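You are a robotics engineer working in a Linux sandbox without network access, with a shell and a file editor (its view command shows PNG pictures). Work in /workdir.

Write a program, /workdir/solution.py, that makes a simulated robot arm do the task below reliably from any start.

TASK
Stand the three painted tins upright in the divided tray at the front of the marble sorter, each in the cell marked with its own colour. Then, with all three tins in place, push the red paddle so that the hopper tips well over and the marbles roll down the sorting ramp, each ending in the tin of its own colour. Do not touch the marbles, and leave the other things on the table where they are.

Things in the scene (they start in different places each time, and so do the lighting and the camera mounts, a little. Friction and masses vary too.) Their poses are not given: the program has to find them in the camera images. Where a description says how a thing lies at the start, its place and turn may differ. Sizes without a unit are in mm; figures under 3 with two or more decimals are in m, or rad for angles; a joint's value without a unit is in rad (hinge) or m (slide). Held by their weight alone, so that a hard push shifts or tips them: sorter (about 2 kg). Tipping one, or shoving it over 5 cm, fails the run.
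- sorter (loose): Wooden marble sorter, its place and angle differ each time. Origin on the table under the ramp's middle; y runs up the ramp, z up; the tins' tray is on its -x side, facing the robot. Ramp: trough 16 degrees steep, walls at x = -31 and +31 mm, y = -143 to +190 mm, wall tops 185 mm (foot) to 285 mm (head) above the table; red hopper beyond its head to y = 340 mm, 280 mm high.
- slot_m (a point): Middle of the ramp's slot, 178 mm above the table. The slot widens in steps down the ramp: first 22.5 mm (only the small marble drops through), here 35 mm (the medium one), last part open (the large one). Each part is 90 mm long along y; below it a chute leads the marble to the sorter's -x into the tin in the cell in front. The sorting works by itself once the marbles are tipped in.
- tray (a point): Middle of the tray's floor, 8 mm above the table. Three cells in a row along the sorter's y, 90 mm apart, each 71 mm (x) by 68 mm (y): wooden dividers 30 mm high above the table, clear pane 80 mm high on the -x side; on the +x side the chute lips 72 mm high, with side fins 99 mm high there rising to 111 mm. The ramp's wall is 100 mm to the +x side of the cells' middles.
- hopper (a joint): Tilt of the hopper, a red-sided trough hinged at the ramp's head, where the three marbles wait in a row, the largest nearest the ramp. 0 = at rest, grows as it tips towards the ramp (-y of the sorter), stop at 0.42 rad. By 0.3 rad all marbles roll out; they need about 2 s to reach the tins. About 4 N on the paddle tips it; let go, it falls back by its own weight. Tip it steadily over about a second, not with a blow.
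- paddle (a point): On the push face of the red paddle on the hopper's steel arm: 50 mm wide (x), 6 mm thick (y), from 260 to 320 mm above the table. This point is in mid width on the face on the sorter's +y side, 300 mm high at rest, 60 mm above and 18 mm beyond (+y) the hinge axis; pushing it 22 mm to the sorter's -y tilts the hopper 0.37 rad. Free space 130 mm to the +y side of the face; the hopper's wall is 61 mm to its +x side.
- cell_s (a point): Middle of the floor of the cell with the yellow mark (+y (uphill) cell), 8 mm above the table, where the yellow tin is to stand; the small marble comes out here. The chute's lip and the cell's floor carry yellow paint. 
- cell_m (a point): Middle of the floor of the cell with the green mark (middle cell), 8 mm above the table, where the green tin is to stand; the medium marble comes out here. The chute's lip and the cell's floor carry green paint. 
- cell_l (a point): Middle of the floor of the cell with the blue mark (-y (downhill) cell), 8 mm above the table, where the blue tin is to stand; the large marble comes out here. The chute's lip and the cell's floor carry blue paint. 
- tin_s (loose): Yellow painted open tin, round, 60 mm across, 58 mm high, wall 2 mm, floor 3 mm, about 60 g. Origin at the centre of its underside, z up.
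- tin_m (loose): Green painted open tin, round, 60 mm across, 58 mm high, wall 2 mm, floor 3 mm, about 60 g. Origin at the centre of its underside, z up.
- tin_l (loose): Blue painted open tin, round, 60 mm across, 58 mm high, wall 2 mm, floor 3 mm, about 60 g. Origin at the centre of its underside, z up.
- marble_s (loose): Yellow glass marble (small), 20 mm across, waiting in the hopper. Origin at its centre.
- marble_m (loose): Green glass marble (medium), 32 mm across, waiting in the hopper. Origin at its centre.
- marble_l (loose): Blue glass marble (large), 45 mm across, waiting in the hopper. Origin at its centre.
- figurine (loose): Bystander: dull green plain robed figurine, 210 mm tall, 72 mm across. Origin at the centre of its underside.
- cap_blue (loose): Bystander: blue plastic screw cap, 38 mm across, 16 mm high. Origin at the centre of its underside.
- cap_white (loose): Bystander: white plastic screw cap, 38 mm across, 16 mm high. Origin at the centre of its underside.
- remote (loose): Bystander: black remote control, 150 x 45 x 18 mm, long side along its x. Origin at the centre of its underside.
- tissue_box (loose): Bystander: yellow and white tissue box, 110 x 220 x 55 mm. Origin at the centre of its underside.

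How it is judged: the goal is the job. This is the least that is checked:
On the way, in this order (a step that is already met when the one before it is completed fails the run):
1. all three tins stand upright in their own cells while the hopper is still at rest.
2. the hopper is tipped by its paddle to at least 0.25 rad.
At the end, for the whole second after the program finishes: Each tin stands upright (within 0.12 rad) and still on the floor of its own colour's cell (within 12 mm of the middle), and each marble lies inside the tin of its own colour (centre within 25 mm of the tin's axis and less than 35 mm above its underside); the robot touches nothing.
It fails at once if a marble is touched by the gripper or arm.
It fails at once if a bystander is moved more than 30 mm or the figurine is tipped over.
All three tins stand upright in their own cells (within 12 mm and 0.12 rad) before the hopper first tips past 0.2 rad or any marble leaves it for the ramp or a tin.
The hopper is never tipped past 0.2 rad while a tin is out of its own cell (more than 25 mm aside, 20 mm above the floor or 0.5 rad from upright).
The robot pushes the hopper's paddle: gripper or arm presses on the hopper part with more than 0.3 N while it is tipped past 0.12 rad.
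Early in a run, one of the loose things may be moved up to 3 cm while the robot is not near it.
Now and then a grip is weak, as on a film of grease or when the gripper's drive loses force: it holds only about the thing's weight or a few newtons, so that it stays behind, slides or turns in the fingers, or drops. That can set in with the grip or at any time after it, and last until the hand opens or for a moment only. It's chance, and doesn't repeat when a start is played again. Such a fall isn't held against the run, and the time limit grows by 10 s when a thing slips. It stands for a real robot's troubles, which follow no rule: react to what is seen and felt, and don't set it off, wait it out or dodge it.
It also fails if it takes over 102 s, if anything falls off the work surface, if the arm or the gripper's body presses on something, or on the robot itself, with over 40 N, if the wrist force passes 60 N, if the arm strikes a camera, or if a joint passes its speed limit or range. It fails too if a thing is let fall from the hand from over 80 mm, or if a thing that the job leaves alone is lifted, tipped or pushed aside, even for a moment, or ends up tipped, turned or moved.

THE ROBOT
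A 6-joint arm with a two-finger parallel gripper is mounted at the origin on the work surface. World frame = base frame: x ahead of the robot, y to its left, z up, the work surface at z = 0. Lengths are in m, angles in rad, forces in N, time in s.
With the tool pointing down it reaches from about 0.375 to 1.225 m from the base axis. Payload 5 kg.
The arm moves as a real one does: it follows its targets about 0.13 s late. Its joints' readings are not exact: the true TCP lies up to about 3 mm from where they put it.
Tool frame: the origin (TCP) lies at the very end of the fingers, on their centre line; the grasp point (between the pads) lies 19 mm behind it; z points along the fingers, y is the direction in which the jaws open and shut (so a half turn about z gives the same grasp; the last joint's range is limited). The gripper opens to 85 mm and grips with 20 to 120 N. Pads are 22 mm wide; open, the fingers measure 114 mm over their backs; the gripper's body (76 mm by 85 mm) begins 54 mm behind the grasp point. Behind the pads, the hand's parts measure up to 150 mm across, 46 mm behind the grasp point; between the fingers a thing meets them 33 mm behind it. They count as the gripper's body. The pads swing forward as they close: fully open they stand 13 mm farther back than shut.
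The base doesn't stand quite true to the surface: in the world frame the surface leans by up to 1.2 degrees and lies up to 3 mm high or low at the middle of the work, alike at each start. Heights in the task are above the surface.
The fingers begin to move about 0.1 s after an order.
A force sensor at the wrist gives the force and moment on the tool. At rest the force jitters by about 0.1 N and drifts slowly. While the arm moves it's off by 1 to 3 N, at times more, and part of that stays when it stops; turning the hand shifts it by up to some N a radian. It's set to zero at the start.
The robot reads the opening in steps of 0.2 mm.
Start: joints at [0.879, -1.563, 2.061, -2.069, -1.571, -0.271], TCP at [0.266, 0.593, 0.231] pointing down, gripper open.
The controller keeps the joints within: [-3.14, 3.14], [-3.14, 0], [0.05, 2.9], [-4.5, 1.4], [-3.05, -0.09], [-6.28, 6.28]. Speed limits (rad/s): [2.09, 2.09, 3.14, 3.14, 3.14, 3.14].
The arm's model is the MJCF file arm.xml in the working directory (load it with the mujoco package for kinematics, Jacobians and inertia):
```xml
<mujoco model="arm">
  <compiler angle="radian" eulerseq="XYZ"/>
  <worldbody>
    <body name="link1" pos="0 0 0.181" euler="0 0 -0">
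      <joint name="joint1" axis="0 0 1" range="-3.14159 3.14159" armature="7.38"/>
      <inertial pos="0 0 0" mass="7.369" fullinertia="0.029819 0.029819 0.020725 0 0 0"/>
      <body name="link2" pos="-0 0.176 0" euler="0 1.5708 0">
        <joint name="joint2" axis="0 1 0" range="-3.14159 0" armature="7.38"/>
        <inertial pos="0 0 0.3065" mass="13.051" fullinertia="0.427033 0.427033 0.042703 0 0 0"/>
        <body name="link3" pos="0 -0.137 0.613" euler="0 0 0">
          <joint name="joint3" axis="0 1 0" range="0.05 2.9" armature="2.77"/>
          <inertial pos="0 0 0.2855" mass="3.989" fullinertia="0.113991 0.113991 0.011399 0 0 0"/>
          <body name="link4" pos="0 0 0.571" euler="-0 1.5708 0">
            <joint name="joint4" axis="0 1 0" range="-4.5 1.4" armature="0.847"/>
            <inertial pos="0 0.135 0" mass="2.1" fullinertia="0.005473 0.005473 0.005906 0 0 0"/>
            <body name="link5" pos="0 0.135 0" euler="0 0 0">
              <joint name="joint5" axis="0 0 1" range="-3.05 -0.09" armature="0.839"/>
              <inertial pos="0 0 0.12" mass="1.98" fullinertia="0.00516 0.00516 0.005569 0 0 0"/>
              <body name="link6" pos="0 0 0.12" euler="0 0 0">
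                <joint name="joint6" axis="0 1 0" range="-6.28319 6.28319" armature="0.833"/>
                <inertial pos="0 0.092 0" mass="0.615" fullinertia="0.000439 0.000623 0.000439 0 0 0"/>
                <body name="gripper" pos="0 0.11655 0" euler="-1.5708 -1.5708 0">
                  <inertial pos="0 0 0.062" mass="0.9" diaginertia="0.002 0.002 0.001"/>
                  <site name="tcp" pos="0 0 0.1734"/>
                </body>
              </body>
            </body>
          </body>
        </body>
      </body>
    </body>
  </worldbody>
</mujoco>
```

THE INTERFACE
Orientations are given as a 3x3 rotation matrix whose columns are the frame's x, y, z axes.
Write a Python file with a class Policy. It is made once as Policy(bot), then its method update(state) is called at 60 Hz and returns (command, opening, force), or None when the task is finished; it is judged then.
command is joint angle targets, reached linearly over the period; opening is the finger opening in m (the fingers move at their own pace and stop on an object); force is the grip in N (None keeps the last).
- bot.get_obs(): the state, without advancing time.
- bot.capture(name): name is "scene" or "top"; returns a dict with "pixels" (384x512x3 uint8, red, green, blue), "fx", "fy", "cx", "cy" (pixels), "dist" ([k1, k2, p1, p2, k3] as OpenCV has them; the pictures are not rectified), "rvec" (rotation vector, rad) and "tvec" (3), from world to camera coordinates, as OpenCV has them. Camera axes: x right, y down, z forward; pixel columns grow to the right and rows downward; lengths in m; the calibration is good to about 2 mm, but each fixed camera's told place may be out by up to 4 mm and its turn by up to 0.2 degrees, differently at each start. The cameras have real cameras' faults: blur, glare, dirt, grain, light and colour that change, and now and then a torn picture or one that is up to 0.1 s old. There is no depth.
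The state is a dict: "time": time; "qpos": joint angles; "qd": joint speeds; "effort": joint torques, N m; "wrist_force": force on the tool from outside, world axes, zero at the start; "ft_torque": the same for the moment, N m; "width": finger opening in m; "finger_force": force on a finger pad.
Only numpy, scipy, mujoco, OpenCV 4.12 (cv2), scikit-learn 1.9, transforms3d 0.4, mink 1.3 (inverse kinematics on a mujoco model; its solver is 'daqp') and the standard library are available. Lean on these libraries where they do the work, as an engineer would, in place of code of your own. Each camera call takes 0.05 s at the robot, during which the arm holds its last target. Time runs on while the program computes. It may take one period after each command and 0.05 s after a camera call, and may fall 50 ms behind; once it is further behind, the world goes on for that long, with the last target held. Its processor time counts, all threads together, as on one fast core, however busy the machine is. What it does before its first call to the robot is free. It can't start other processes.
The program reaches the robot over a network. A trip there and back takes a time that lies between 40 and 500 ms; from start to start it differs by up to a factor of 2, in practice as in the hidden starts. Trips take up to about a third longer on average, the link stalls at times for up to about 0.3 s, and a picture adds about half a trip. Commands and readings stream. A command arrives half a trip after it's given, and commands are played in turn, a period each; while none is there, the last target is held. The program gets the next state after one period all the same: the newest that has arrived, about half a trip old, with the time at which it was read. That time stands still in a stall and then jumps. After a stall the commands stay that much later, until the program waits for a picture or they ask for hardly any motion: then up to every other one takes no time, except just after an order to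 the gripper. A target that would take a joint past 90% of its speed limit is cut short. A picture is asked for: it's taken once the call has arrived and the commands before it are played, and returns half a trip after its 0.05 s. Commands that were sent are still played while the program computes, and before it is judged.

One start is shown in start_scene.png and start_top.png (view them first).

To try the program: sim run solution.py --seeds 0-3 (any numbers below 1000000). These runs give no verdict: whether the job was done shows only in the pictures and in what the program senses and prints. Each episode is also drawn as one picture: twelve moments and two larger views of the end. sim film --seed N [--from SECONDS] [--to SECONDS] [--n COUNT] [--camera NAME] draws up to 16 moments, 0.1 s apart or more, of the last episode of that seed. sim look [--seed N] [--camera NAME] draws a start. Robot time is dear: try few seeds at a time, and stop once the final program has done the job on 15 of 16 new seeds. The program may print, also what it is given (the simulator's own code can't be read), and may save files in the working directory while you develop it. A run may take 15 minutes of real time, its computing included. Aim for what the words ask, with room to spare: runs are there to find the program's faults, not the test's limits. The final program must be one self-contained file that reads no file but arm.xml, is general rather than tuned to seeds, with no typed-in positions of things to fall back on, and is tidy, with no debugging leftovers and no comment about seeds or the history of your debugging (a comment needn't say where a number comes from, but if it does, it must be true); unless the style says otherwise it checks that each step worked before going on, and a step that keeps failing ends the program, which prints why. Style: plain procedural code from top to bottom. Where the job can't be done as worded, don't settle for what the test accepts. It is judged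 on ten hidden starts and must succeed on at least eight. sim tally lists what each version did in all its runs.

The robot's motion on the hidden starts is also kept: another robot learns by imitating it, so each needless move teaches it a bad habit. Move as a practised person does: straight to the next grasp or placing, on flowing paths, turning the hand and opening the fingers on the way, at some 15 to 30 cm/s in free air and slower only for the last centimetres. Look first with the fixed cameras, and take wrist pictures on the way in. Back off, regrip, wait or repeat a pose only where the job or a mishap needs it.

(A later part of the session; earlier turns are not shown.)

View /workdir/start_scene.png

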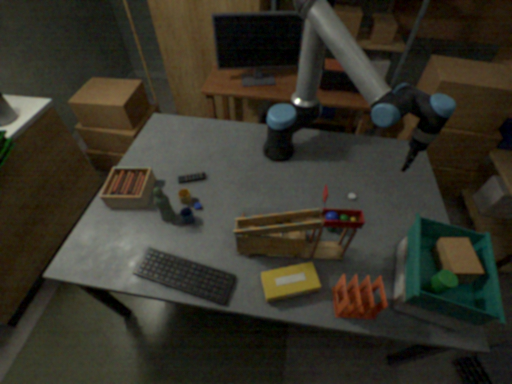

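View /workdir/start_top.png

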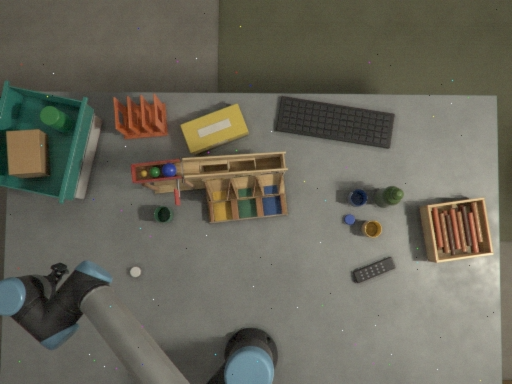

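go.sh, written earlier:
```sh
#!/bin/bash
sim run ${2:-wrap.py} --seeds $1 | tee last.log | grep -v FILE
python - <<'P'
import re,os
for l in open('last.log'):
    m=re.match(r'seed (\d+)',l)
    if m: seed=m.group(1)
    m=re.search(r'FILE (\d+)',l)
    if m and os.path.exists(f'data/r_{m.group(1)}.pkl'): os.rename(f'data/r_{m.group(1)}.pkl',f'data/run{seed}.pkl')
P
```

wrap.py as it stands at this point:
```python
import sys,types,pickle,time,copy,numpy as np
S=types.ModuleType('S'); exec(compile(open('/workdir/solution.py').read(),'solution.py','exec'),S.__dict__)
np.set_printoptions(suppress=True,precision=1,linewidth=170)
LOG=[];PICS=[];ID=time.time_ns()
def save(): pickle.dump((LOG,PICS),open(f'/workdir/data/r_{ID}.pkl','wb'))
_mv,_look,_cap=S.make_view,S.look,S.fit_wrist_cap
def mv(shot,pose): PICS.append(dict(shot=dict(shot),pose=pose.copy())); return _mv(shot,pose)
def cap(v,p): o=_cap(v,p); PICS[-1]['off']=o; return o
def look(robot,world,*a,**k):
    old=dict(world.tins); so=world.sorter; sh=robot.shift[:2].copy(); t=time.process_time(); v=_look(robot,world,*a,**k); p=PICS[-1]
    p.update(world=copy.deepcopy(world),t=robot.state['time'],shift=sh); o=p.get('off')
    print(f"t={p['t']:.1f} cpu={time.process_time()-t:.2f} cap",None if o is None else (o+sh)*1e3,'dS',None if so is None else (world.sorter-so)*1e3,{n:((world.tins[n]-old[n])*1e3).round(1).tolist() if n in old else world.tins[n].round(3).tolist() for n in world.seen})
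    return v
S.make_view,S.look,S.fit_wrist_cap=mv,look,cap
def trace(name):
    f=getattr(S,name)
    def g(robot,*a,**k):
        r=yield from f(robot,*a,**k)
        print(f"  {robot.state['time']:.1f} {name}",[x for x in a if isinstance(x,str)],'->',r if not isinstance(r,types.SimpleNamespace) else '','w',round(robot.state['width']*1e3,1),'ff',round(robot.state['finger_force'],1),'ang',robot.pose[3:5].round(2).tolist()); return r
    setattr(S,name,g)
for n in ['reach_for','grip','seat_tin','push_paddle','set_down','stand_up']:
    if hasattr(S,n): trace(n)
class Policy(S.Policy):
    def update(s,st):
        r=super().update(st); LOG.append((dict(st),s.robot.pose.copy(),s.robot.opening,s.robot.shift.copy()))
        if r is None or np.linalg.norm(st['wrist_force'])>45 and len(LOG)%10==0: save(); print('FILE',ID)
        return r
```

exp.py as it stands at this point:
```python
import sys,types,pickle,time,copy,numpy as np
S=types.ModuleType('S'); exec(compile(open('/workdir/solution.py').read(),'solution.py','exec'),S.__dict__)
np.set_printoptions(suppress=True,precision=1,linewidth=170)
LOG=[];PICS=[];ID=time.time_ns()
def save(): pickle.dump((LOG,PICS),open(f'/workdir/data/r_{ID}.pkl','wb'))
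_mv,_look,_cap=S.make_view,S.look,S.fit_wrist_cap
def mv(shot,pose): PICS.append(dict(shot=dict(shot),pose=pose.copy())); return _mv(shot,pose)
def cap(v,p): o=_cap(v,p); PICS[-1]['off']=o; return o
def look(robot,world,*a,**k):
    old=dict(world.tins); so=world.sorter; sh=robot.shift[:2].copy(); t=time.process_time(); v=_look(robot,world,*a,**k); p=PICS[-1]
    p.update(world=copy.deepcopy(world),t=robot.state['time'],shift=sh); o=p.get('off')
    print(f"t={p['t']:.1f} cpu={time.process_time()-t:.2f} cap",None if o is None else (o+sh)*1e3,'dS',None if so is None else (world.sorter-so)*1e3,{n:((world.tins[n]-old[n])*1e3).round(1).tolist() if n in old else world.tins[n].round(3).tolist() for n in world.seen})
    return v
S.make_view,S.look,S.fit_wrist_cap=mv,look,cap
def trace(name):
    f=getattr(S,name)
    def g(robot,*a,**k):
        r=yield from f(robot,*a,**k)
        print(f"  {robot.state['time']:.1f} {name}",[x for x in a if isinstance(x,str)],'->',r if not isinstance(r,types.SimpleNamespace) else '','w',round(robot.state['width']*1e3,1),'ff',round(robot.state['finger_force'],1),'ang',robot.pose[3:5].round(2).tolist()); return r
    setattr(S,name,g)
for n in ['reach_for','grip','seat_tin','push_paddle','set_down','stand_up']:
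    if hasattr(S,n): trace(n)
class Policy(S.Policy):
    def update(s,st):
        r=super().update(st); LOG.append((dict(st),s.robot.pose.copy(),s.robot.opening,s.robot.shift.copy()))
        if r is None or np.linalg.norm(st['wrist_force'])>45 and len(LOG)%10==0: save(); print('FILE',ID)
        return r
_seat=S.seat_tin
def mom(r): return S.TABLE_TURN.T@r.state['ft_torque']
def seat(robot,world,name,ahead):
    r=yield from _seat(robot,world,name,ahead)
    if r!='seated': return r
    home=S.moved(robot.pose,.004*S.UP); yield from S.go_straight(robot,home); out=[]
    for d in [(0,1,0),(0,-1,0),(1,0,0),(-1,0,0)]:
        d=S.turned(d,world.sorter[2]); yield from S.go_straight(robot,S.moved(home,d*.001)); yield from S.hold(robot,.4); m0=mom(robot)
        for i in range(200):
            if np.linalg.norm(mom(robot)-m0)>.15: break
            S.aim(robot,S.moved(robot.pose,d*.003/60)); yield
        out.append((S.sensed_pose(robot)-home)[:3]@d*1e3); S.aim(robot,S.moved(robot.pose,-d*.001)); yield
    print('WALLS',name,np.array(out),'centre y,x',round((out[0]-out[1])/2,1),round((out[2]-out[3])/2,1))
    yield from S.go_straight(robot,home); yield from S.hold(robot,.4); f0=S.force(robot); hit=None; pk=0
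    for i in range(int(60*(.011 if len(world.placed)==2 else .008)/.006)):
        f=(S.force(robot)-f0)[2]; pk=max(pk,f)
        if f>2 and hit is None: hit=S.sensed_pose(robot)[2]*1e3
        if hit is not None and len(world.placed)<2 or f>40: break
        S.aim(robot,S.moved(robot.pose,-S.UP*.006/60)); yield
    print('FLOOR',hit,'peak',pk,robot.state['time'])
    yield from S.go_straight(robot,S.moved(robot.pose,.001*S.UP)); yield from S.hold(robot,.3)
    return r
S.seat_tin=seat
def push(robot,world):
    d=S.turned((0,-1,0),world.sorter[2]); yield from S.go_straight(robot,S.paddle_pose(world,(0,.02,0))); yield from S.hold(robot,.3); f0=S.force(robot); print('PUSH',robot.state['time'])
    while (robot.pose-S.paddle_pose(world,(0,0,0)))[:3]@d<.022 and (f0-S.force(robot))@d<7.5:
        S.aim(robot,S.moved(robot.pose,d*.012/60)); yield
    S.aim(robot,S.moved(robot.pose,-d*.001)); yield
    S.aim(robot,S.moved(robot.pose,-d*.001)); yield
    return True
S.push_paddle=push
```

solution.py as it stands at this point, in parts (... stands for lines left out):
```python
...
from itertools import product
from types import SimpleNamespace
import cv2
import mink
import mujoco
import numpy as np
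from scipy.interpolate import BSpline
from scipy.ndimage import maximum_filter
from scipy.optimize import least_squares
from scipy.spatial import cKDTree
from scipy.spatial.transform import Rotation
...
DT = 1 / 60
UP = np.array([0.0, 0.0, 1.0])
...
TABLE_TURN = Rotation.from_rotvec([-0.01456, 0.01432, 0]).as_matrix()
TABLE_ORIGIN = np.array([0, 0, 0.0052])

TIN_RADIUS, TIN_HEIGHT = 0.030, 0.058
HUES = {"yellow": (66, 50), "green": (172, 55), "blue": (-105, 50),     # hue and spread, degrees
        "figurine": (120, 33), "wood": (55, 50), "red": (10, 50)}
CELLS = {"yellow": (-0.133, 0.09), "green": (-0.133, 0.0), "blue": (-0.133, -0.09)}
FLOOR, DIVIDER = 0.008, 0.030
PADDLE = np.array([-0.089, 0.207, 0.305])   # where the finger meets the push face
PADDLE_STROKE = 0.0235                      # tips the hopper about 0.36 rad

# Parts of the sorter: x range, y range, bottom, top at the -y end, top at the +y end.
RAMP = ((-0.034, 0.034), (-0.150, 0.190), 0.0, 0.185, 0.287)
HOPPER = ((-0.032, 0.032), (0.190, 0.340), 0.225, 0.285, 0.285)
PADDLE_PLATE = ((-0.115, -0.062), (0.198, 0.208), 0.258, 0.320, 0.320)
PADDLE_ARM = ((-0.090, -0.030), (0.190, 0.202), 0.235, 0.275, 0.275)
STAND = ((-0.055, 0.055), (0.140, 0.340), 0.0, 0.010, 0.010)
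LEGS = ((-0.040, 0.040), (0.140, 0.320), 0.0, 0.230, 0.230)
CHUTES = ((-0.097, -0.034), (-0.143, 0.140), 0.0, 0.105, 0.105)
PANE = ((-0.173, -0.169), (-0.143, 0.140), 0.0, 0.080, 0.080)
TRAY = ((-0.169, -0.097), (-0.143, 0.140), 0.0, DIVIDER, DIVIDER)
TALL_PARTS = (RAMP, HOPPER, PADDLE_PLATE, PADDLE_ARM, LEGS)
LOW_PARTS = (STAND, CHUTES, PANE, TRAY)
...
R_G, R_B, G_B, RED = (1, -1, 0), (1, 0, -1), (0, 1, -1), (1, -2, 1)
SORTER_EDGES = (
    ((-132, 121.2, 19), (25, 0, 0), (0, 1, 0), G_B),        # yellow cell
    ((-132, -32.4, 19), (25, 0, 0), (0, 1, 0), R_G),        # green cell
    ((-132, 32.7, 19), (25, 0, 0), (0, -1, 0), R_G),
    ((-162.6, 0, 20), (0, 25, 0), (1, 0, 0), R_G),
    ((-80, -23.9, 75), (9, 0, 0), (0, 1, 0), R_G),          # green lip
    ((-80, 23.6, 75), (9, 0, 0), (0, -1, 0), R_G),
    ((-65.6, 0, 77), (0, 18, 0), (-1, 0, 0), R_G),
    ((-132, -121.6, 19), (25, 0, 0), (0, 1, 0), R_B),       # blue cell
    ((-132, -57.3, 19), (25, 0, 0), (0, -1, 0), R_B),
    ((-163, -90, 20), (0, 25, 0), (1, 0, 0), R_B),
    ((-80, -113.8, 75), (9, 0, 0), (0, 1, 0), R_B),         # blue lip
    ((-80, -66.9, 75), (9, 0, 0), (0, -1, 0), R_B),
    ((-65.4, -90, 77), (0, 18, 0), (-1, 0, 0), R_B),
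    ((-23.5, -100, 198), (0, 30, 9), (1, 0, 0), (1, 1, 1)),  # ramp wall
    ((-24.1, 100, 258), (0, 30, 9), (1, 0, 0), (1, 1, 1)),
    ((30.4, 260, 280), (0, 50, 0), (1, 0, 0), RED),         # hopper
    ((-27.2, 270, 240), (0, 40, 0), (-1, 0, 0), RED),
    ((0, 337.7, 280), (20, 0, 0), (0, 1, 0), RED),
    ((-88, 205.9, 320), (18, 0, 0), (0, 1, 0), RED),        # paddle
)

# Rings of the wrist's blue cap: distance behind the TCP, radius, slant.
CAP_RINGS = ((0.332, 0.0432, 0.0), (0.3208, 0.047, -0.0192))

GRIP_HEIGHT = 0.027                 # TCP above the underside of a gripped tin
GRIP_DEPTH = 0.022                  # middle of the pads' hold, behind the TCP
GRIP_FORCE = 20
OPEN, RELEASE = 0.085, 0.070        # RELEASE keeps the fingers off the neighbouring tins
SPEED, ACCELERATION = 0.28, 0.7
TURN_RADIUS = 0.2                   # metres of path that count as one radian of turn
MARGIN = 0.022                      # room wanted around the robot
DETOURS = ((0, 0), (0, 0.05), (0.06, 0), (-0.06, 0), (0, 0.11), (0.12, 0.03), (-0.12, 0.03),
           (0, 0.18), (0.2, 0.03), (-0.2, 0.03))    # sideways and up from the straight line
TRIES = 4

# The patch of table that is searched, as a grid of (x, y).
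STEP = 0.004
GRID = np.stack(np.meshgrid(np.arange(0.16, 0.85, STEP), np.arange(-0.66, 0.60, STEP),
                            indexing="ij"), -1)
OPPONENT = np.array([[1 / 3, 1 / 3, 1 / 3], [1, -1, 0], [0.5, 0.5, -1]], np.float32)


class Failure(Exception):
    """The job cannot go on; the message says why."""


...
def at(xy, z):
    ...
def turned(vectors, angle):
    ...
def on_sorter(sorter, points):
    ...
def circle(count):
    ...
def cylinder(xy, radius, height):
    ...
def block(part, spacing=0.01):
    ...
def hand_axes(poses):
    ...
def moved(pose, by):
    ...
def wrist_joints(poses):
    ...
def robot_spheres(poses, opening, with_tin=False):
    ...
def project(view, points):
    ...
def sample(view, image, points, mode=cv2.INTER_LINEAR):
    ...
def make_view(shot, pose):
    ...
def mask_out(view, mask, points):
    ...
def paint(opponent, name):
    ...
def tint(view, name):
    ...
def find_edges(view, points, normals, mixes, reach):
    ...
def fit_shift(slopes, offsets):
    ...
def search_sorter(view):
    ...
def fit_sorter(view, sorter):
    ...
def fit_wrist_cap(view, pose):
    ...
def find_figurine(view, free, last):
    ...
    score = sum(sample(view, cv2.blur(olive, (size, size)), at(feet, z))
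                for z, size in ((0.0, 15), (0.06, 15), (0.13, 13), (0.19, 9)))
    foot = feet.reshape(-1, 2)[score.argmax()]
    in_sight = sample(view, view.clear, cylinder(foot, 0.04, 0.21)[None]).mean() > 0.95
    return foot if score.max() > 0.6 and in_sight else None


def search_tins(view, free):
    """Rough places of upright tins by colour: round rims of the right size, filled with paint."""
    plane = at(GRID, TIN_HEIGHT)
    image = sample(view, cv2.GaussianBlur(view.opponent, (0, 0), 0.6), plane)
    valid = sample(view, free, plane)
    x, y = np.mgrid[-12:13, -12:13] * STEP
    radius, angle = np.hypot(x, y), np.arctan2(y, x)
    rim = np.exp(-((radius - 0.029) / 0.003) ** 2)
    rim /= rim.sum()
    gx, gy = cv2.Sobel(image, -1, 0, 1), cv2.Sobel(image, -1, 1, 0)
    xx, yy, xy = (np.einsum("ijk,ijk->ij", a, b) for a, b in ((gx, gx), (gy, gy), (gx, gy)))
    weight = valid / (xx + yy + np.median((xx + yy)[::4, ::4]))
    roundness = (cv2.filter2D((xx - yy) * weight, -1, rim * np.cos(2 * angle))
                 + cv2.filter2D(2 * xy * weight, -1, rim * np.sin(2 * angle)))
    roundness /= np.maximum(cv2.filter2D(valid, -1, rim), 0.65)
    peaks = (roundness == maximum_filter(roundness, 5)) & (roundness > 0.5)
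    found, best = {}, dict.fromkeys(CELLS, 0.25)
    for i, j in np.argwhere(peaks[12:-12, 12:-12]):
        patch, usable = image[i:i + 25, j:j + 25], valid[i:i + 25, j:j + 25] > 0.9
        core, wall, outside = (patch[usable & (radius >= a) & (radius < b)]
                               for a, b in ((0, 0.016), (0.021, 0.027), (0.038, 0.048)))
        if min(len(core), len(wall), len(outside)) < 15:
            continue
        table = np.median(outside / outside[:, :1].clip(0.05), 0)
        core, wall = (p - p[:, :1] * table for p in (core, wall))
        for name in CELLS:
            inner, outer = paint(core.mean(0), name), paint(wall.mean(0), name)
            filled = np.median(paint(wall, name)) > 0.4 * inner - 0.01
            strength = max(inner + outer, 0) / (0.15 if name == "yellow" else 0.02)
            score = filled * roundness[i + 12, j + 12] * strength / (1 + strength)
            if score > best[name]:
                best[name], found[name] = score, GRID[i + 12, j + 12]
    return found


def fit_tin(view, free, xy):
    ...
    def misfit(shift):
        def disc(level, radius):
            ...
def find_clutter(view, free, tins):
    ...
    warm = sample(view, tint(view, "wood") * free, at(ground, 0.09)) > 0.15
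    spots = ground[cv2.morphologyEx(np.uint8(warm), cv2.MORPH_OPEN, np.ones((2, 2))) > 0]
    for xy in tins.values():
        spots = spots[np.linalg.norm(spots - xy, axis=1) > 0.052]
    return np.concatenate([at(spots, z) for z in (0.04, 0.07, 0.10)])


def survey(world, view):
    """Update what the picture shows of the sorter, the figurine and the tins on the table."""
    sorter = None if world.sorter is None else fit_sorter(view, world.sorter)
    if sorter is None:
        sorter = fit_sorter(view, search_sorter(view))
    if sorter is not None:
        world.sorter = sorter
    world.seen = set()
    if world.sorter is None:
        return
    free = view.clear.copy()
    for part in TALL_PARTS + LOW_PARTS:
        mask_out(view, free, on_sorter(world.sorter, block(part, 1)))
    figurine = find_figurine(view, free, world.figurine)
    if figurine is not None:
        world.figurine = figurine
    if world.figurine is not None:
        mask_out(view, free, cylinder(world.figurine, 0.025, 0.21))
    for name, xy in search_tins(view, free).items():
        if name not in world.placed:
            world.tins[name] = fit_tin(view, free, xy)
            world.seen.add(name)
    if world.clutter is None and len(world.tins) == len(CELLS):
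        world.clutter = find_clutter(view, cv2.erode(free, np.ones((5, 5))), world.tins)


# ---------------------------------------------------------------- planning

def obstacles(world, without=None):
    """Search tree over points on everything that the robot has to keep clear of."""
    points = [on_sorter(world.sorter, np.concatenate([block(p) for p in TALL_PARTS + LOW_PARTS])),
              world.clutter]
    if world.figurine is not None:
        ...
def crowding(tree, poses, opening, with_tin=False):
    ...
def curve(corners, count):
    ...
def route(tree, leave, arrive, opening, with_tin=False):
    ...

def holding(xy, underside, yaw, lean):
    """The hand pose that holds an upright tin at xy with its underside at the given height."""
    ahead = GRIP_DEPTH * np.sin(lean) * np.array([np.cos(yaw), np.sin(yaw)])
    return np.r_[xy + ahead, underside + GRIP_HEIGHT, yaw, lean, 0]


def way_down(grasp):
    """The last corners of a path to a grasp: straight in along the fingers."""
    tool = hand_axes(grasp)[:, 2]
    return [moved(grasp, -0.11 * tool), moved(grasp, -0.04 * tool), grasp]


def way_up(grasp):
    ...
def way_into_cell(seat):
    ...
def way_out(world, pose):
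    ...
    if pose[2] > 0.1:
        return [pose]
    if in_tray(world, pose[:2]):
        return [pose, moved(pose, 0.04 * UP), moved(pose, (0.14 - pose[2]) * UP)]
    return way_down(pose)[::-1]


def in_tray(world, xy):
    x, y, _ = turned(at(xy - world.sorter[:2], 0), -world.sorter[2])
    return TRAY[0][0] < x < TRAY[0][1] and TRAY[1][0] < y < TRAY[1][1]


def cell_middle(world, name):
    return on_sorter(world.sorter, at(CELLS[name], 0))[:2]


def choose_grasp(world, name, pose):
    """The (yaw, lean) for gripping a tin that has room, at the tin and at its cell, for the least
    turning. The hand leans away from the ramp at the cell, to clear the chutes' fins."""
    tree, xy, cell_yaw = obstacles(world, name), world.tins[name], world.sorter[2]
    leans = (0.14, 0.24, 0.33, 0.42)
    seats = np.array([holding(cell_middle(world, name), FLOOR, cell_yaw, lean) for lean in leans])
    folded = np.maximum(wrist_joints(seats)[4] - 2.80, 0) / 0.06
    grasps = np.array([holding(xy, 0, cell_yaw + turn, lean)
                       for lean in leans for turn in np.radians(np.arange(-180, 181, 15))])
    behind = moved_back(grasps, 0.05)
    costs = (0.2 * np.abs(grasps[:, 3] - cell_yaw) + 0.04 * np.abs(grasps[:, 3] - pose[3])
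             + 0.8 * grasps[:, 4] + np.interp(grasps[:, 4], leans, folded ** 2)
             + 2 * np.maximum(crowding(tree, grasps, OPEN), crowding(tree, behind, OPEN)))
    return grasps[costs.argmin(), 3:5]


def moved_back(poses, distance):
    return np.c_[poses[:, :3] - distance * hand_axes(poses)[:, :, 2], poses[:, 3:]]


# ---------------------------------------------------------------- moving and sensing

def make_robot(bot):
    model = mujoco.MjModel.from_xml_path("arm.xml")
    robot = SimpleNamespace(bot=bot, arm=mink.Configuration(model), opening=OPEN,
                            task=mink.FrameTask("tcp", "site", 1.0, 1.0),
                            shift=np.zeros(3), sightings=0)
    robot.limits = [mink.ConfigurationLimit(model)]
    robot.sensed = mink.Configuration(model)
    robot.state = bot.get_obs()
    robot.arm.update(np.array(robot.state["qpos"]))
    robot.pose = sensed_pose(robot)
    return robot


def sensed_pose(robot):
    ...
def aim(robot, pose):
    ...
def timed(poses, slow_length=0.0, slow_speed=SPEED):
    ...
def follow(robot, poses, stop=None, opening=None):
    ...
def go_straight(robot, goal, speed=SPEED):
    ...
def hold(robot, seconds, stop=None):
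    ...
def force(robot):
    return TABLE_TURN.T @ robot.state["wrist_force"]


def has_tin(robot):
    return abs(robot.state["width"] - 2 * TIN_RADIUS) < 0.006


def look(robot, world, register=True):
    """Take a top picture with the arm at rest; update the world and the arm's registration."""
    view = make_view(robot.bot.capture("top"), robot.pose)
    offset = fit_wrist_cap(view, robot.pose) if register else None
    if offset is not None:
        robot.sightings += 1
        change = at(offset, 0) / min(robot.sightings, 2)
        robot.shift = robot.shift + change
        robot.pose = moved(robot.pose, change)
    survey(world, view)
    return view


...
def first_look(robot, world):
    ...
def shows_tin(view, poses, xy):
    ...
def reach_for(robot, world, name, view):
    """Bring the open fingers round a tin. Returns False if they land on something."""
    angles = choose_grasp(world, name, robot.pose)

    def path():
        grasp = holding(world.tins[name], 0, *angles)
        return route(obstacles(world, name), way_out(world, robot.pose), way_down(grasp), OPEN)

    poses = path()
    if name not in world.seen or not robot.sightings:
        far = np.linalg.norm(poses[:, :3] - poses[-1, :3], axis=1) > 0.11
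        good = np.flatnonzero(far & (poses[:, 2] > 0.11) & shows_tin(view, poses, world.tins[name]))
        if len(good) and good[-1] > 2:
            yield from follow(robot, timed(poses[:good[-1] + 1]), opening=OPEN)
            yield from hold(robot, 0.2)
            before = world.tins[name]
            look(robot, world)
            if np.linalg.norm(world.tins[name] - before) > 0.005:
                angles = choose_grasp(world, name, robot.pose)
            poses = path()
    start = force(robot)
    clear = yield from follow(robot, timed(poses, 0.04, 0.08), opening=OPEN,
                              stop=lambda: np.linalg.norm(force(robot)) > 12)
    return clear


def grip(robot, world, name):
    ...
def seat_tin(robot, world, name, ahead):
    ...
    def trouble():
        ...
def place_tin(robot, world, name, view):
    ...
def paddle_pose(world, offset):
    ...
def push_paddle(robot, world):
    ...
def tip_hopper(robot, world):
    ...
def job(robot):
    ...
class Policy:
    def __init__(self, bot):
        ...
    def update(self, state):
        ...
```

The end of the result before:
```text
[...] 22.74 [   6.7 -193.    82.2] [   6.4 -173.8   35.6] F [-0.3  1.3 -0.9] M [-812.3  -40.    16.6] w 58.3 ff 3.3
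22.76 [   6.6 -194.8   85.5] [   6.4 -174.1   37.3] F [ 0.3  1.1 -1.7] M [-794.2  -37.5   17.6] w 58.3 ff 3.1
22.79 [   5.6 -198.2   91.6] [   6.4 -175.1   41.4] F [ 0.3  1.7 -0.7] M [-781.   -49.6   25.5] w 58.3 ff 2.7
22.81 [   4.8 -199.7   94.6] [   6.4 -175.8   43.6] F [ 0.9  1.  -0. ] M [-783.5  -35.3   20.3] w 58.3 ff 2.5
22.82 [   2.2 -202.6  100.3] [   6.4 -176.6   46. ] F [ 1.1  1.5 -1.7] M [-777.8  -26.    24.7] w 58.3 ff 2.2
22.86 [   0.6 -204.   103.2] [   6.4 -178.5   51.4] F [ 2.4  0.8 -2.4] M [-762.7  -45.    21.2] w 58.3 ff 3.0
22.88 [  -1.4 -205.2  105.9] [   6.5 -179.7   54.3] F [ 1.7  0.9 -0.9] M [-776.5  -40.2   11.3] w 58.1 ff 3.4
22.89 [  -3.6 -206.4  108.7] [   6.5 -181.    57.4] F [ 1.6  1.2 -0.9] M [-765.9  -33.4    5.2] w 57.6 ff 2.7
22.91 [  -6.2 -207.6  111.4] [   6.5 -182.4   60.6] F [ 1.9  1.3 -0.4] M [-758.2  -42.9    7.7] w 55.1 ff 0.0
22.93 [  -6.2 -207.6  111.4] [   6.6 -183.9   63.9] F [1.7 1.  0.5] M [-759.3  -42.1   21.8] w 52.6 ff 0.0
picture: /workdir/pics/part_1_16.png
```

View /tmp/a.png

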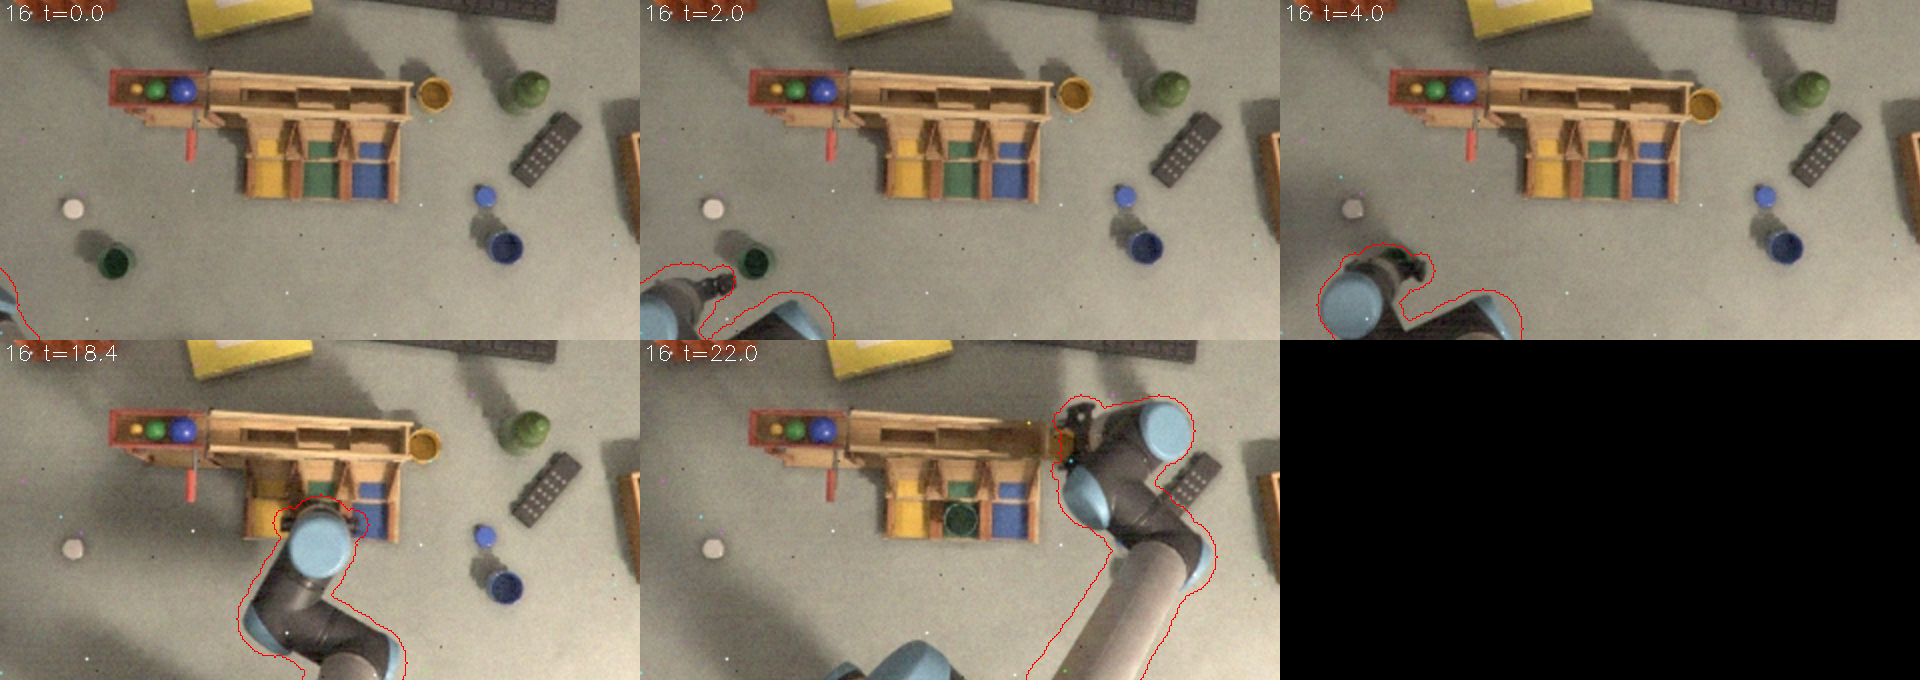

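```bash
cd /workdir; cp solution.py v1.py; python - <<'E'
s=open('solution.py').read()
a=s.index('def search_tins'); b=s.index('    peaks = (roundness')
s=s[:a]+'''def map_rims(view, free, plane):
    """On a grid of points STEP apart: how well a tin's rim fits around each (up to 1, whatever
    the contrast), the colours, and which points are in sight."""
    image = sample(view, cv2.GaussianBlur(view.opponent, (0, 0), 0.6), plane)
    valid = sample(view, free, plane)
    rim = np.exp(-((PATCH_RADIUS - 0.029) / 0.003) ** 2)
    rim /= rim.sum()
    gx, gy = cv2.Sobel(image, -1, 0, 1), cv2.Sobel(image, -1, 1, 0)
    xx, yy, xy = (np.einsum("ijk,ijk->ij", a, b) for a, b in ((gx, gx), (gy, gy), (gx, gy)))
    weight = valid / (xx + yy + np.percentile((xx + yy)[::3, ::3], 40))
    roundness = (cv2.filter2D((xx - yy) * weight, -1, rim * np.cos(2 * PATCH_ANGLE))
                 + cv2.filter2D(2 * xy * weight, -1, rim * np.sin(2 * PATCH_ANGLE)))
    return roundness / np.maximum(cv2.filter2D(valid, -1, rim), 0.65), image, valid


def search_tins(view, free):
    """Rough places of upright tins by colour: round rims of the right size, filled with paint."""
    roundness, image, valid = map_rims(view, free, at(GRID, TIN_HEIGHT))
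'''+s[b:]
s=s.replace("(radius >= a) & (radius < b)]","(PATCH_RADIUS >= a) & (PATCH_RADIUS < b)]")
s=s.replace("OPPONENT = np","PATCH = np.mgrid[-12:13, -12:13] * STEP\nPATCH_RADIUS, PATCH_ANGLE = np.hypot(*PATCH), np.arctan2(PATCH[1], PATCH[0])\nOPPONENT = np")
a=s.index('def survey'); b=s.index('# ---------------------------------------------------------------- planning')
s=s[:a]+'''def rims_in_tray(view, sorter):
    """(x, y) of the rims of tins that stand in or on the tray, the roundest first."""
    grid = np.moveaxis(np.mgrid[-0.205:-0.06:STEP, -0.19:0.19:STEP], 0, -1)
    plane = on_sorter(sorter, at(grid, FLOOR + TIN_HEIGHT))
    roundness = map_rims(view, view.clear, plane)[0]
    peaks = ((roundness == maximum_filter(roundness, 15)) & (roundness > 0.55))[12:-12, 10:-10]
    return plane[12:-12, 10:-10][peaks][np.argsort(-roundness[12:-12, 10:-10][peaks]), :2]


def in_sight(view, xy):
    return sample(view, view.clear, cylinder(xy, TIN_RADIUS, TIN_HEIGHT)[None]).mean() > 0.9


def survey(world, view):
    """Update what the picture shows of the sorter, the figurine and the tins."""
    world.seen = set()
    sorter = None if world.sorter is None else fit_sorter(view, world.sorter)
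    if sorter is None:
        sorter = fit_sorter(view, search_sorter(view))
    if world.sorter is None and sorter is None:
        return
    if sorter is not None:
        stayed = (world.sorter is not None
                  and np.all(np.abs(sorter - world.sorter) < (0.002, 0.002, 0.01)))
        world.sorter = 0.7 * world.sorter + 0.3 * sorter if stayed else sorter

    free = view.clear.copy()
    for part in TALL_PARTS + LOW_PARTS:
        mask_out(view, free, on_sorter(world.sorter, block(part, 1)))
    figurine = find_figurine(view, free, world.figurine)
    if figurine is not None:
        world.figurine = figurine
    if world.figurine is not None:
        mask_out(view, free, cylinder(world.figurine, 0.025, 0.21))

    for name, xy in search_tins(view, free).items():
        hidden = name in world.tins and not in_sight(view, world.tins[name])
        if name in world.placed or hidden and np.linalg.norm(xy - world.tins[name]) > 0.04:
            continue
        world.tins[name] = fit_tin(view, free, xy)
        world.seen.add(name)
    if world.clutter is None and len(world.tins) == len(CELLS):
        world.clutter = find_clutter(view, cv2.erode(free, np.ones((5, 5))), world.tins)

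    rims = rims_in_tray(view, world.sorter)
    for name in world.placed:
        world.tins[name] = cell_middle(world, name)
        apart = np.linalg.norm(rims - world.tins[name], axis=1)
        if np.any(apart < 0.011):
            world.seen.add(name)
        rims = rims[apart > 0.011]
    world.strays = rims


'''+s[b:]

a=s.index('def look(robot'); b=s.index('class Policy')
s=s[:a]+'''def grip_is_weak(robot):
    return robot.state["finger_force"] < GRIP_FORCE / 2


def register(robot, xy):
    """Line the arm up with the camera near xy. The sightings of the wrist's cap are fitted with a
    shift, plus the slight turn and scale that the camera's errors allow."""
    if not robot.sightings:
        return
    places, shifts = (np.array(column) for column in zip(*robot.sightings))
    rows = [row for x, y in places - xy for row in ((1, 0, x, -y), (0, 1, y, x))]
    prior = [(0, 0, 0.25, 0), (0, 0, 0, 0.25)]
    shift = np.linalg.lstsq(rows + prior, np.r_[shifts.ravel(), 0, 0])[0][:2]
    robot.pose = moved(robot.pose, at(shift, 0) - robot.shift)
    robot.shift = at(shift, 0)


def look(robot, world, settle):
    """Let the arm settle, take a top picture, and update the world and the registration."""
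    yield from hold(robot, settle)
    world.view = make_view(robot.bot.capture("top"), robot.pose)
    offset = fit_wrist_cap(world.view, robot.pose)
    if offset is not None:
        robot.sightings.append((robot.pose[:2], robot.shift[:2] + offset))
        register(robot, robot.pose[:2])
    survey(world, world.view)
    robot.state = robot.bot.get_obs()


# ---------------------------------------------------------------- the job

def first_look(robot, world):
    for _ in range(TRIES):
        yield from look(robot, world, 0)
        if len(world.tins) == len(CELLS):
            return
    raise Failure("the sorter is not in sight" if world.sorter is None else
                  f"of the tins, only {sorted(world.tins)} are in sight")


def sight_past(world, poses, xy):
    """For each hand pose: by how much the camera's line of sight to a tin at xy misses the arm."""
    centres, radii = robot_spheres(poses, OPEN)
    sight = at(xy, TIN_HEIGHT) - world.view.eye
    apart = np.cross(centres - world.view.eye, sight / np.linalg.norm(sight))
    return (np.linalg.norm(apart, axis=2) - radii).min(1)


def reach_for(robot, world, name):
    """Bring the open fingers round a tin. Returns False if they land on something."""
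    def path():
        register(robot, world.tins[name])
        grasp = choose_grasp(world, name, robot.pose)
        return route(obstacles(world, name), way_out(world, robot.pose), way_down(world, grasp),
                     OPEN)

    poses = path()
    if name not in world.seen or world.view.time < 0:
        far = np.linalg.norm(poses[:, :3] - poses[-1, :3], axis=1) > 0.11
        good = far & (poses[:, 2] > 0.11) & (sight_past(world, poses, world.tins[name]) > 0.04)
        if good[3:].any():
            yield from follow(robot, timed(poses[:np.flatnonzero(good)[-1] + 1]), opening=OPEN)
            yield from look(robot, world, 0.2)
            poses = path()
    opening = RELEASE + 0.004 if in_tray(world, world.tins[name]) else OPEN
    return (yield from follow(robot, timed(poses, 0.04, 0.08), opening=opening,
                              stop=lambda: np.linalg.norm(force(robot)) > 12))


def grip(robot, world, name):
    """Shut the fingers on a tin, and look while they shut. Returns how far the tin's axis lies
    ahead of the TCP, or None if the pads have no firm hold of it."""
    def firm():
        return has_tin(robot) and not grip_is_weak(robot)

    robot.opening = 0.0
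    xy = world.tins[name]
    yield from look(robot, world, 0.25)
    world.tins[name] = xy
    yield from hold(robot, 0.7, stop=firm)
    yaw = robot.pose[3]
    return (xy - robot.pose[:2]) @ [np.cos(yaw), np.sin(yaw)] if firm() else None


def lower_tin(robot, poses):
    """Carry the gripped tin along a path that ends in setting it down. Returns the height of its
    underside above the path's end where it met something, 0 if it met nothing, or None if the
    hold on it was lost."""
    low = robot.pose[2] + 0.04

    def lost():
        return not has_tin(robot) or grip_is_weak(robot) and robot.pose[2] < low and rising()

    def rising():
        return np.linalg.norm(robot.pose[:2] - poses[0, :2]) < 0.03

    def trouble():
        return lost() or np.linalg.norm(force(robot)) > 9

    through = (yield from follow(robot, timed(poses, 0.08, 0.065), trouble))
    through = through and (yield from hold(robot, 0.1, trouble))
    if through:
        return 0.0
    if lost():
        return None
    touch = sensed_pose(robot)
    yield from follow(robot, np.linspace(robot.pose, touch, 4))
    return max(touch[2] - poses[-1, 2], 0.0)


def seat_tin(robot, world, name, ahead):
    """Carry the gripped tin to its cell and let go. If it is caught on the way in, put it back
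    to be gripped afresh. Returns whether it is in the cell."""
    grasp, yaw = robot.pose, world.sorter[2]
    register(robot, cell_middle(world, name))
    xy = cell_middle(world, name) - ahead * np.array([np.cos(yaw), np.sin(yaw)])
    seat = np.r_[xy, FLOOR + GRIP_HEIGHT + 0.001, yaw, grasp[4], 0]
    tree = obstacles(world, name)
    short = yield from lower_tin(robot, route(tree, way_up(world, robot.pose), way_into_cell(seat),
                                              2 * TIN_RADIUS, with_tin=True))
    seated = short is not None and short < DIVIDER - FLOOR - 0.004
    if short is not None and not seated:
        print(f"The {name} tin was caught {short * 1000:.0f} mm above its cell's floor.")
        yield from go_straight(robot, moved(robot.pose, 0.02 * UP))
        yield from look(robot, world, 0.2)
        clear = np.r_[robot.pose[:2], max(robot.pose[2] + 0.02, 0.17), robot.pose[3:]]
        back = route(tree, [robot.pose, (robot.pose + clear) / 2, clear],
                     way_up(world, moved(grasp, 0.001 * UP))[::-1], 2 * TIN_RADIUS, with_tin=True)
        yield from lower_tin(robot, back)
    elif short is None:
        print(f"The {name} tin slipped.")
        world.tins[name] = sensed_pose(robot)[:2]
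    return seated


def find_again(robot, world, name):
    """After a mishap: open the hand, move it out of the camera's way, and find the tin."""
    robot.opening = RELEASE if in_tray(world, robot.pose[:2]) else OPEN
    yield from hold(robot, 0.3)
    spot = world.tins.pop(name)
    for gap in (0.06, 0.11, 0.2):
        leave = way_out(world, robot.pose)
        stops = np.array([np.r_[leave[-1][:2] + reach * way, max(leave[-1][2], 0.15), robot.pose[3:]]
                          for reach in np.arange(0.02, 0.4, 0.03) for way in circle(12)])
        tree = obstacles(world)
        costs = (np.linalg.norm(stops[:, :2] - leave[-1][:2], axis=1) + crowding(tree, stops, OPEN)
                 + 10 * np.maximum(gap - sight_past(world, stops, spot), 0))
        yield from follow(robot, timed(route(tree, leave, [stops[costs.argmin()]], OPEN)))
        yield from look(robot, world, 0.3)
        if name not in world.tins and len(world.strays):
            world.tins[name] = world.strays[0]
            world.seen.add(name)
            if np.linalg.norm(world.strays[0] - cell_middle(world, name)) < 0.008:
                world.placed.add(name)
        if name in world.tins:
            return
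    raise Failure(f"the {name} tin is not standing anywhere in sight")


def place_tin(robot, world, name):
    """One try at taking a tin to its cell."""
    if (yield from reach_for(robot, world, name)):
        ahead = yield from grip(robot, world, name)
        if ahead is None:
            print(f"No firm grip on the {name} tin.")
        elif (yield from seat_tin(robot, world, name, ahead)):
            robot.opening = RELEASE
            world.placed.add(name)
            yield from look(robot, world, 0.15)
            return
    else:
        print(f"The fingers met something on the way to the {name} tin.")
        yield from follow(robot, np.linspace(robot.pose, sensed_pose(robot), 4))
    yield from find_again(robot, world, name)


def paddle_pose(world, offset):
    return np.r_[on_sorter(world.sorter, PADDLE + offset), world.sorter[2], LEANS[0], 0]


def check_tray(robot, world):
    """Go beside the paddle, from where the camera sees the whole tray. Returns the tins that do
    not stand in their cells."""
    beside = paddle_pose(world, BESIDE_PADDLE)
    poses = route(obstacles(world), way_out(world, robot.pose), [beside], 0.0)
    yield from follow(robot, timed(poses), opening=0.0)
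    for settle in (0.2, 0.05, 0.05):
        yield from look(robot, world, settle)
        if world.seen == set(CELLS):
            break
    return sorted(set(CELLS) - world.seen)


def push_paddle(robot, world):
    """Swing in behind the paddle and push it through its stroke with the back of a finger.
    Returns whether the finger met it."""
    def load():
        return (robot.state["ft_torque"] - unloaded) @ hinge / WRIST_LEVER

    register(robot, paddle_pose(world, 0)[:2])
    push, hinge = turned([(0, -1, 0), (1, 0, 0)], world.sorter[2])
    unloaded = np.array(robot.state["ft_torque"])
    corners = [robot.pose] + [paddle_pose(world, (0, y, 0)) for y in (0.045, 0.02, 0)]
    missed = yield from follow(robot, timed(curve(corners, 200), 0.022, PUSH_SPEED),
                               stop=lambda: robot.pose[2] and load() > 1.5)
    if missed:
        return False
    end = moved(robot.pose, ((sensed_pose(robot) - robot.pose)[:3] @ push + PADDLE_STROKE) * push)
    count = int(np.linalg.norm(end - robot.pose) / PUSH_SPEED / DT) + 2
    yield from follow(robot, np.linspace(robot.pose, end, count)[1:], stop=lambda: load() > 9)
    yield from hold(robot, 1.2)
    return True


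def hopper_is_empty(world):
    bed = on_sorter(world.sorter, np.linspace((0, 0.2, 0.27), (0, 0.32, 0.27), 30))[None]
    return all(sample(world.view, tint(world.view, name), bed).max() < 0.05
               for name in ("green", "blue"))


def tip_hopper(robot, world):
    for _ in range(TRIES):
        pushed = yield from push_paddle(robot, world)
        corners = [robot.pose] + [paddle_pose(world, offset)
                                  for offset in ((0, 0.02, 0), (0, 0.045, 0), BESIDE_PADDLE)]
        yield from follow(robot, timed(curve(corners[::-1], 200), 0.028, 0.035)[::-1])
        yield from look(robot, world, 0.2)
        if pushed and hopper_is_empty(world):
            return
    raise Failure("marbles stay in the hopper" if pushed else "the finger does not meet the paddle")


def job(robot):
    world = SimpleNamespace(sorter=None, figurine=None, clutter=None, tins={}, placed=set())
    yield from first_look(robot, world)
    tries = dict.fromkeys(CELLS, 0)
    while True:
        while len(world.placed) < len(CELLS):
            name = min(sorted(set(CELLS) - world.placed),
                       key=lambda n: np.linalg.norm(world.tins[n] - robot.pose[:2]))
            tries[name] += 1
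            if tries[name] > TRIES:
                raise Failure(f"the {name} tin did not get into its cell in {TRIES} tries")
            yield from place_tin(robot, world, name)
        astray = yield from check_tray(robot, world)
        if not astray:
            break
        print(f"The {astray[0]} tin does not stand in its cell.")
        world.placed.remove(astray[0])
        yield from find_again(robot, world, astray[0])
    yield from tip_hopper(robot, world)
    print("Done: the tins stand in their cells and the hopper is empty." if world.seen == set(CELLS)
          else f"The hopper is empty, but only {sorted(world.seen)} are seen in their cells.")


'''+s[b:]
s=s.replace("shift=np.zeros(3), sightings=0)","shift=np.zeros(3), sightings=[])")
s=s.replace("if name not in world.seen or world.view.time < 0:","if name not in world.seen or not robot.sightings:")
s=s.replace("stop=lambda: robot.pose[2] and load() > 1.5","stop=lambda: load() > 1.5")
s=s.replace("    offset = fit_wrist_cap(world.view, robot.pose)\n","    offset = fit_wrist_cap(world.view, robot.pose) if settle else None\n")
a=s.index('def way_down'); b=s.index('def in_tray')
s=s[:a]+'''def way_down(world, grasp):
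    """The last corners of a path to a grasp: along the fingers, or plumb into the tray."""
    back = UP if in_tray(world, grasp[:2]) else -hand_axes(grasp)[:, 2]
    return [moved(grasp, 0.11 * back), moved(grasp, 0.04 * back), grasp]


def way_up(world, grasp):
    """The first corners of a path with a tin in the hand."""
    if in_tray(world, grasp[:2]):
        return way_into_cell(grasp)[::-1]
    return [grasp, moved(grasp, 0.015 * UP), moved(grasp, -0.07 * hand_axes(grasp)[:, 2])]


def way_into_cell(seat):
    return [moved(seat, 0.13 * UP), moved(seat, 0.075 * UP), seat]


def way_out(world, pose):
    """The first corners of a path with the hand empty, which may be down around a tin."""
    return [pose] if pose[2] > 0.12 else way_down(world, pose)[::-1]


'''+s[b:]
a=s.index('def choose_grasp'); b=s.index('# ---------------------------------------------------------------- moving')
s=s[:a]+'''def choose_grasp(world, name, pose):
    """The grasp on a tin that has room, at the tin and at its cell, for the least turning. At the
    cell the hand will lean away from the ramp, to clear the chutes' fins."""
    tree, xy, cell_yaw = obstacles(world, name), world.tins[name], world.sorter[2]
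    if in_tray(world, xy):
        return holding(xy, FLOOR + 0.008, cell_yaw, LEANS[0])
    seats = np.array([holding(cell_middle(world, name), FLOOR, cell_yaw, lean) for lean in LEANS])
    folded = np.maximum(wrist_joints(seats)[4] - 2.80, 0) / 0.06
    grasps = np.array([holding(xy, 0, cell_yaw + turn, lean)
                       for lean in LEANS for turn in np.radians(np.arange(-180, 181, 15))])
    above = np.c_[grasps[:, :3] - 0.05 * hand_axes(grasps)[:, :, 2], grasps[:, 3:]]
    costs = (0.2 * np.abs(grasps[:, 3] - cell_yaw) + 0.04 * np.abs(grasps[:, 3] - pose[3])
             + 0.8 * grasps[:, 4] + np.interp(grasps[:, 4], LEANS, folded ** 2)
             + 2 * np.maximum(crowding(tree, grasps, OPEN), crowding(tree, above, OPEN)))
    return grasps[costs.argmin()]


'''+s[b:]
s=s.replace("GRIP_FORCE = 20\n","GRIP_FORCE = 20                     # light, so that a caught tin slides in the fingers\nLEANS = (0.14, 0.24, 0.33, 0.42)\n")
s=s.replace("PADDLE_STROKE =","BESIDE_PADDLE = (-0.07, 0.045, 0.0)         # from there; leaves the tray in the camera's sight\nPUSH_SPEED = 0.022\nWRIST_LEVER = 0.27                          # from the fingertips to the force sensor\nPADDLE_STROKE =")
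open('solution.py','w').write(s)

s=open('wrap.py').read()
s=s.replace("v=_look(robot,world,*a,**k); p=PICS[-1]","v=yield from _look(robot,world,*a,**k); p=PICS[-1]").replace("world=copy.deepcopy(world),","world=copy.deepcopy(types.SimpleNamespace(**{k:x for k,x in vars(world).items() if k!='view'})),")
s=s.replace("""cpu={time.process_time()-t:.2f} ""","").replace("for n in world.seen})","for n in world.seen-world.placed},'in',sorted(n[0] for n in world.seen&world.placed),'stray',len(getattr(world,'strays',[])))").replace("'set_down'","'lower_tin'").replace("'seat_tin',","")
open('wrap.py','w').write(s)
e=open('exp.py').read(); e=e[e.index('_seat=S.seat_tin'):].replace("if r!='seated': return r","if not r or len(world.placed)<2: return r").replace("yield from S.go_straight(robot,S.paddle_pose(world,(0,.02,0)))","yield from S.go_straight(robot,S.paddle_pose(world,(0,.04,0))); yield from S.go_straight(robot,S.paddle_pose(world,(0,.02,0)))").replace("for i in range(int(60*(.011 if len(world.placed)==2 else .008)/.006))","for i in range(130)")
open('exp.py','w').write(s+e)
E
./go.sh 16 exp.py
```

```text
seed 16: ran (49.34 s, 0.5 s of it while the program computed)
  peaks (forces smoothed over 0.04 s; joint_speed as a share of its limit): {'wrist_N': 47.52, 'joint_speed': 0.55}
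  printed:
    t=0.3 cap None dS None {'green': [0.321, 0.308], 'blue': [0.334, -0.392], 'yellow': [0.612, -0.275]} in [] stray 2
    t=2.2 cap [-2.9 -4.4] dS [0.1 0.  0.3] {'green': [-0.3, 0.1], 'blue': [0.1, -0.0], 'yellow': [-0.1, 0.1]} in [] stray 2
      3.7 reach_for ['green'] -> True w 84.9 ff 0.0 ang [-0.05, 0.14]
    t=4.2 cap [-2.3 -4.7] dS [0.  0.  0.1] {'blue': [0.1, 0.0], 'yellow': [-19.4, 21.6]} in [] stray 3
      4.2 grip ['green'] -> -0.0034270951049817063 w 60.4 ff 20.6 ang [-0.05, 0.14]
      7.8 lower_tin [] -> 0.0 w 60.4 ff 21.8 ang [-0.05, 0.14]
    t=8.2 cap [-2.  -2.3] dS [-0.1  0.1  0.1] {'blue': [-0.1, 0.0], 'yellow': [0.4, -0.3]} in [] stray 2
      11.4 reach_for ['yellow'] -> True w 84.9 ff 0.0 ang [1.52, 0.42]
    t=11.9 cap [-3.2 -1.8] dS [-0.   0.1 -0.1] {} in ['g'] stray 2
      11.9 grip ['yellow'] -> -0.009079950681297614 w 60.0 ff 21.1 ang [1.52, 0.42]
      12.2 lower_tin [] -> None w 58.3 ff 9.6 ang [1.52, 0.42]
    The yellow tin slipped.
    t=14.0 cap [-3.6 -2.8] dS [-0.1 -0.  -0.5] {'yellow': [0.592, -0.252]} in ['g'] stray 2
      15.4 reach_for ['yellow'] -> True w 84.9 ff 0.0 ang [1.52, 0.42]
    t=15.9 cap [-3.2 -2.3] dS [-0.  -0.  -0.5] {} in ['g'] stray 2
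      15.9 grip ['yellow'] -> -0.008948288449038173 w 58.1 ff 22.9 ang [1.52, 0.42]
      20.4 lower_tin [] -> 0.0 w 58.1 ff 22.5 ang [-0.05, 0.42]
    t=20.8 cap [-2.1 -3.1] dS [0.  0.1 0.4] {'blue': [0.0, -0.0]} in ['g'] stray 1
      23.9 reach_for ['blue'] -> True w 84.9 ff 0.0 ang [-0.05, 0.14]
    t=24.4 cap [-1.8 -3.2] dS [0.2 0.  0.9] {} in ['y'] stray 0
      24.4 grip ['blue'] -> -0.0031954691067817764 w 58.9 ff 20.7 ang [-0.05, 0.14]
      27.6 lower_tin [] -> 0.0 w 58.9 ff 21.7 ang [-0.05, 0.14]
    WALLS blue [4.1 3.1 6.2 3.5] centre y,x 0.5 1.4
    FLOOR 35.398542033863926 peak 41.44409867985101 37.3417
    t=38.2 cap [-1.5 -3.1] dS [-0.   0.  -0.1] {} in ['g'] stray 0
    t=40.9 cap [-2.7 -5. ] dS [-0.  -0.1  0. ] {} in ['b', 'g', 'y'] stray 0
    PUSH 42.2
    t=48.0 cap [-1.1 -4.1] dS [-0.  -0.3  0.2] {} in ['b', 'g', 'y'] stray 0
    Done: the tins stand in their cells and the hopper is empty.
seed 16 drawn, picture: /workdir/pics/film_38_16.png
1 run
```

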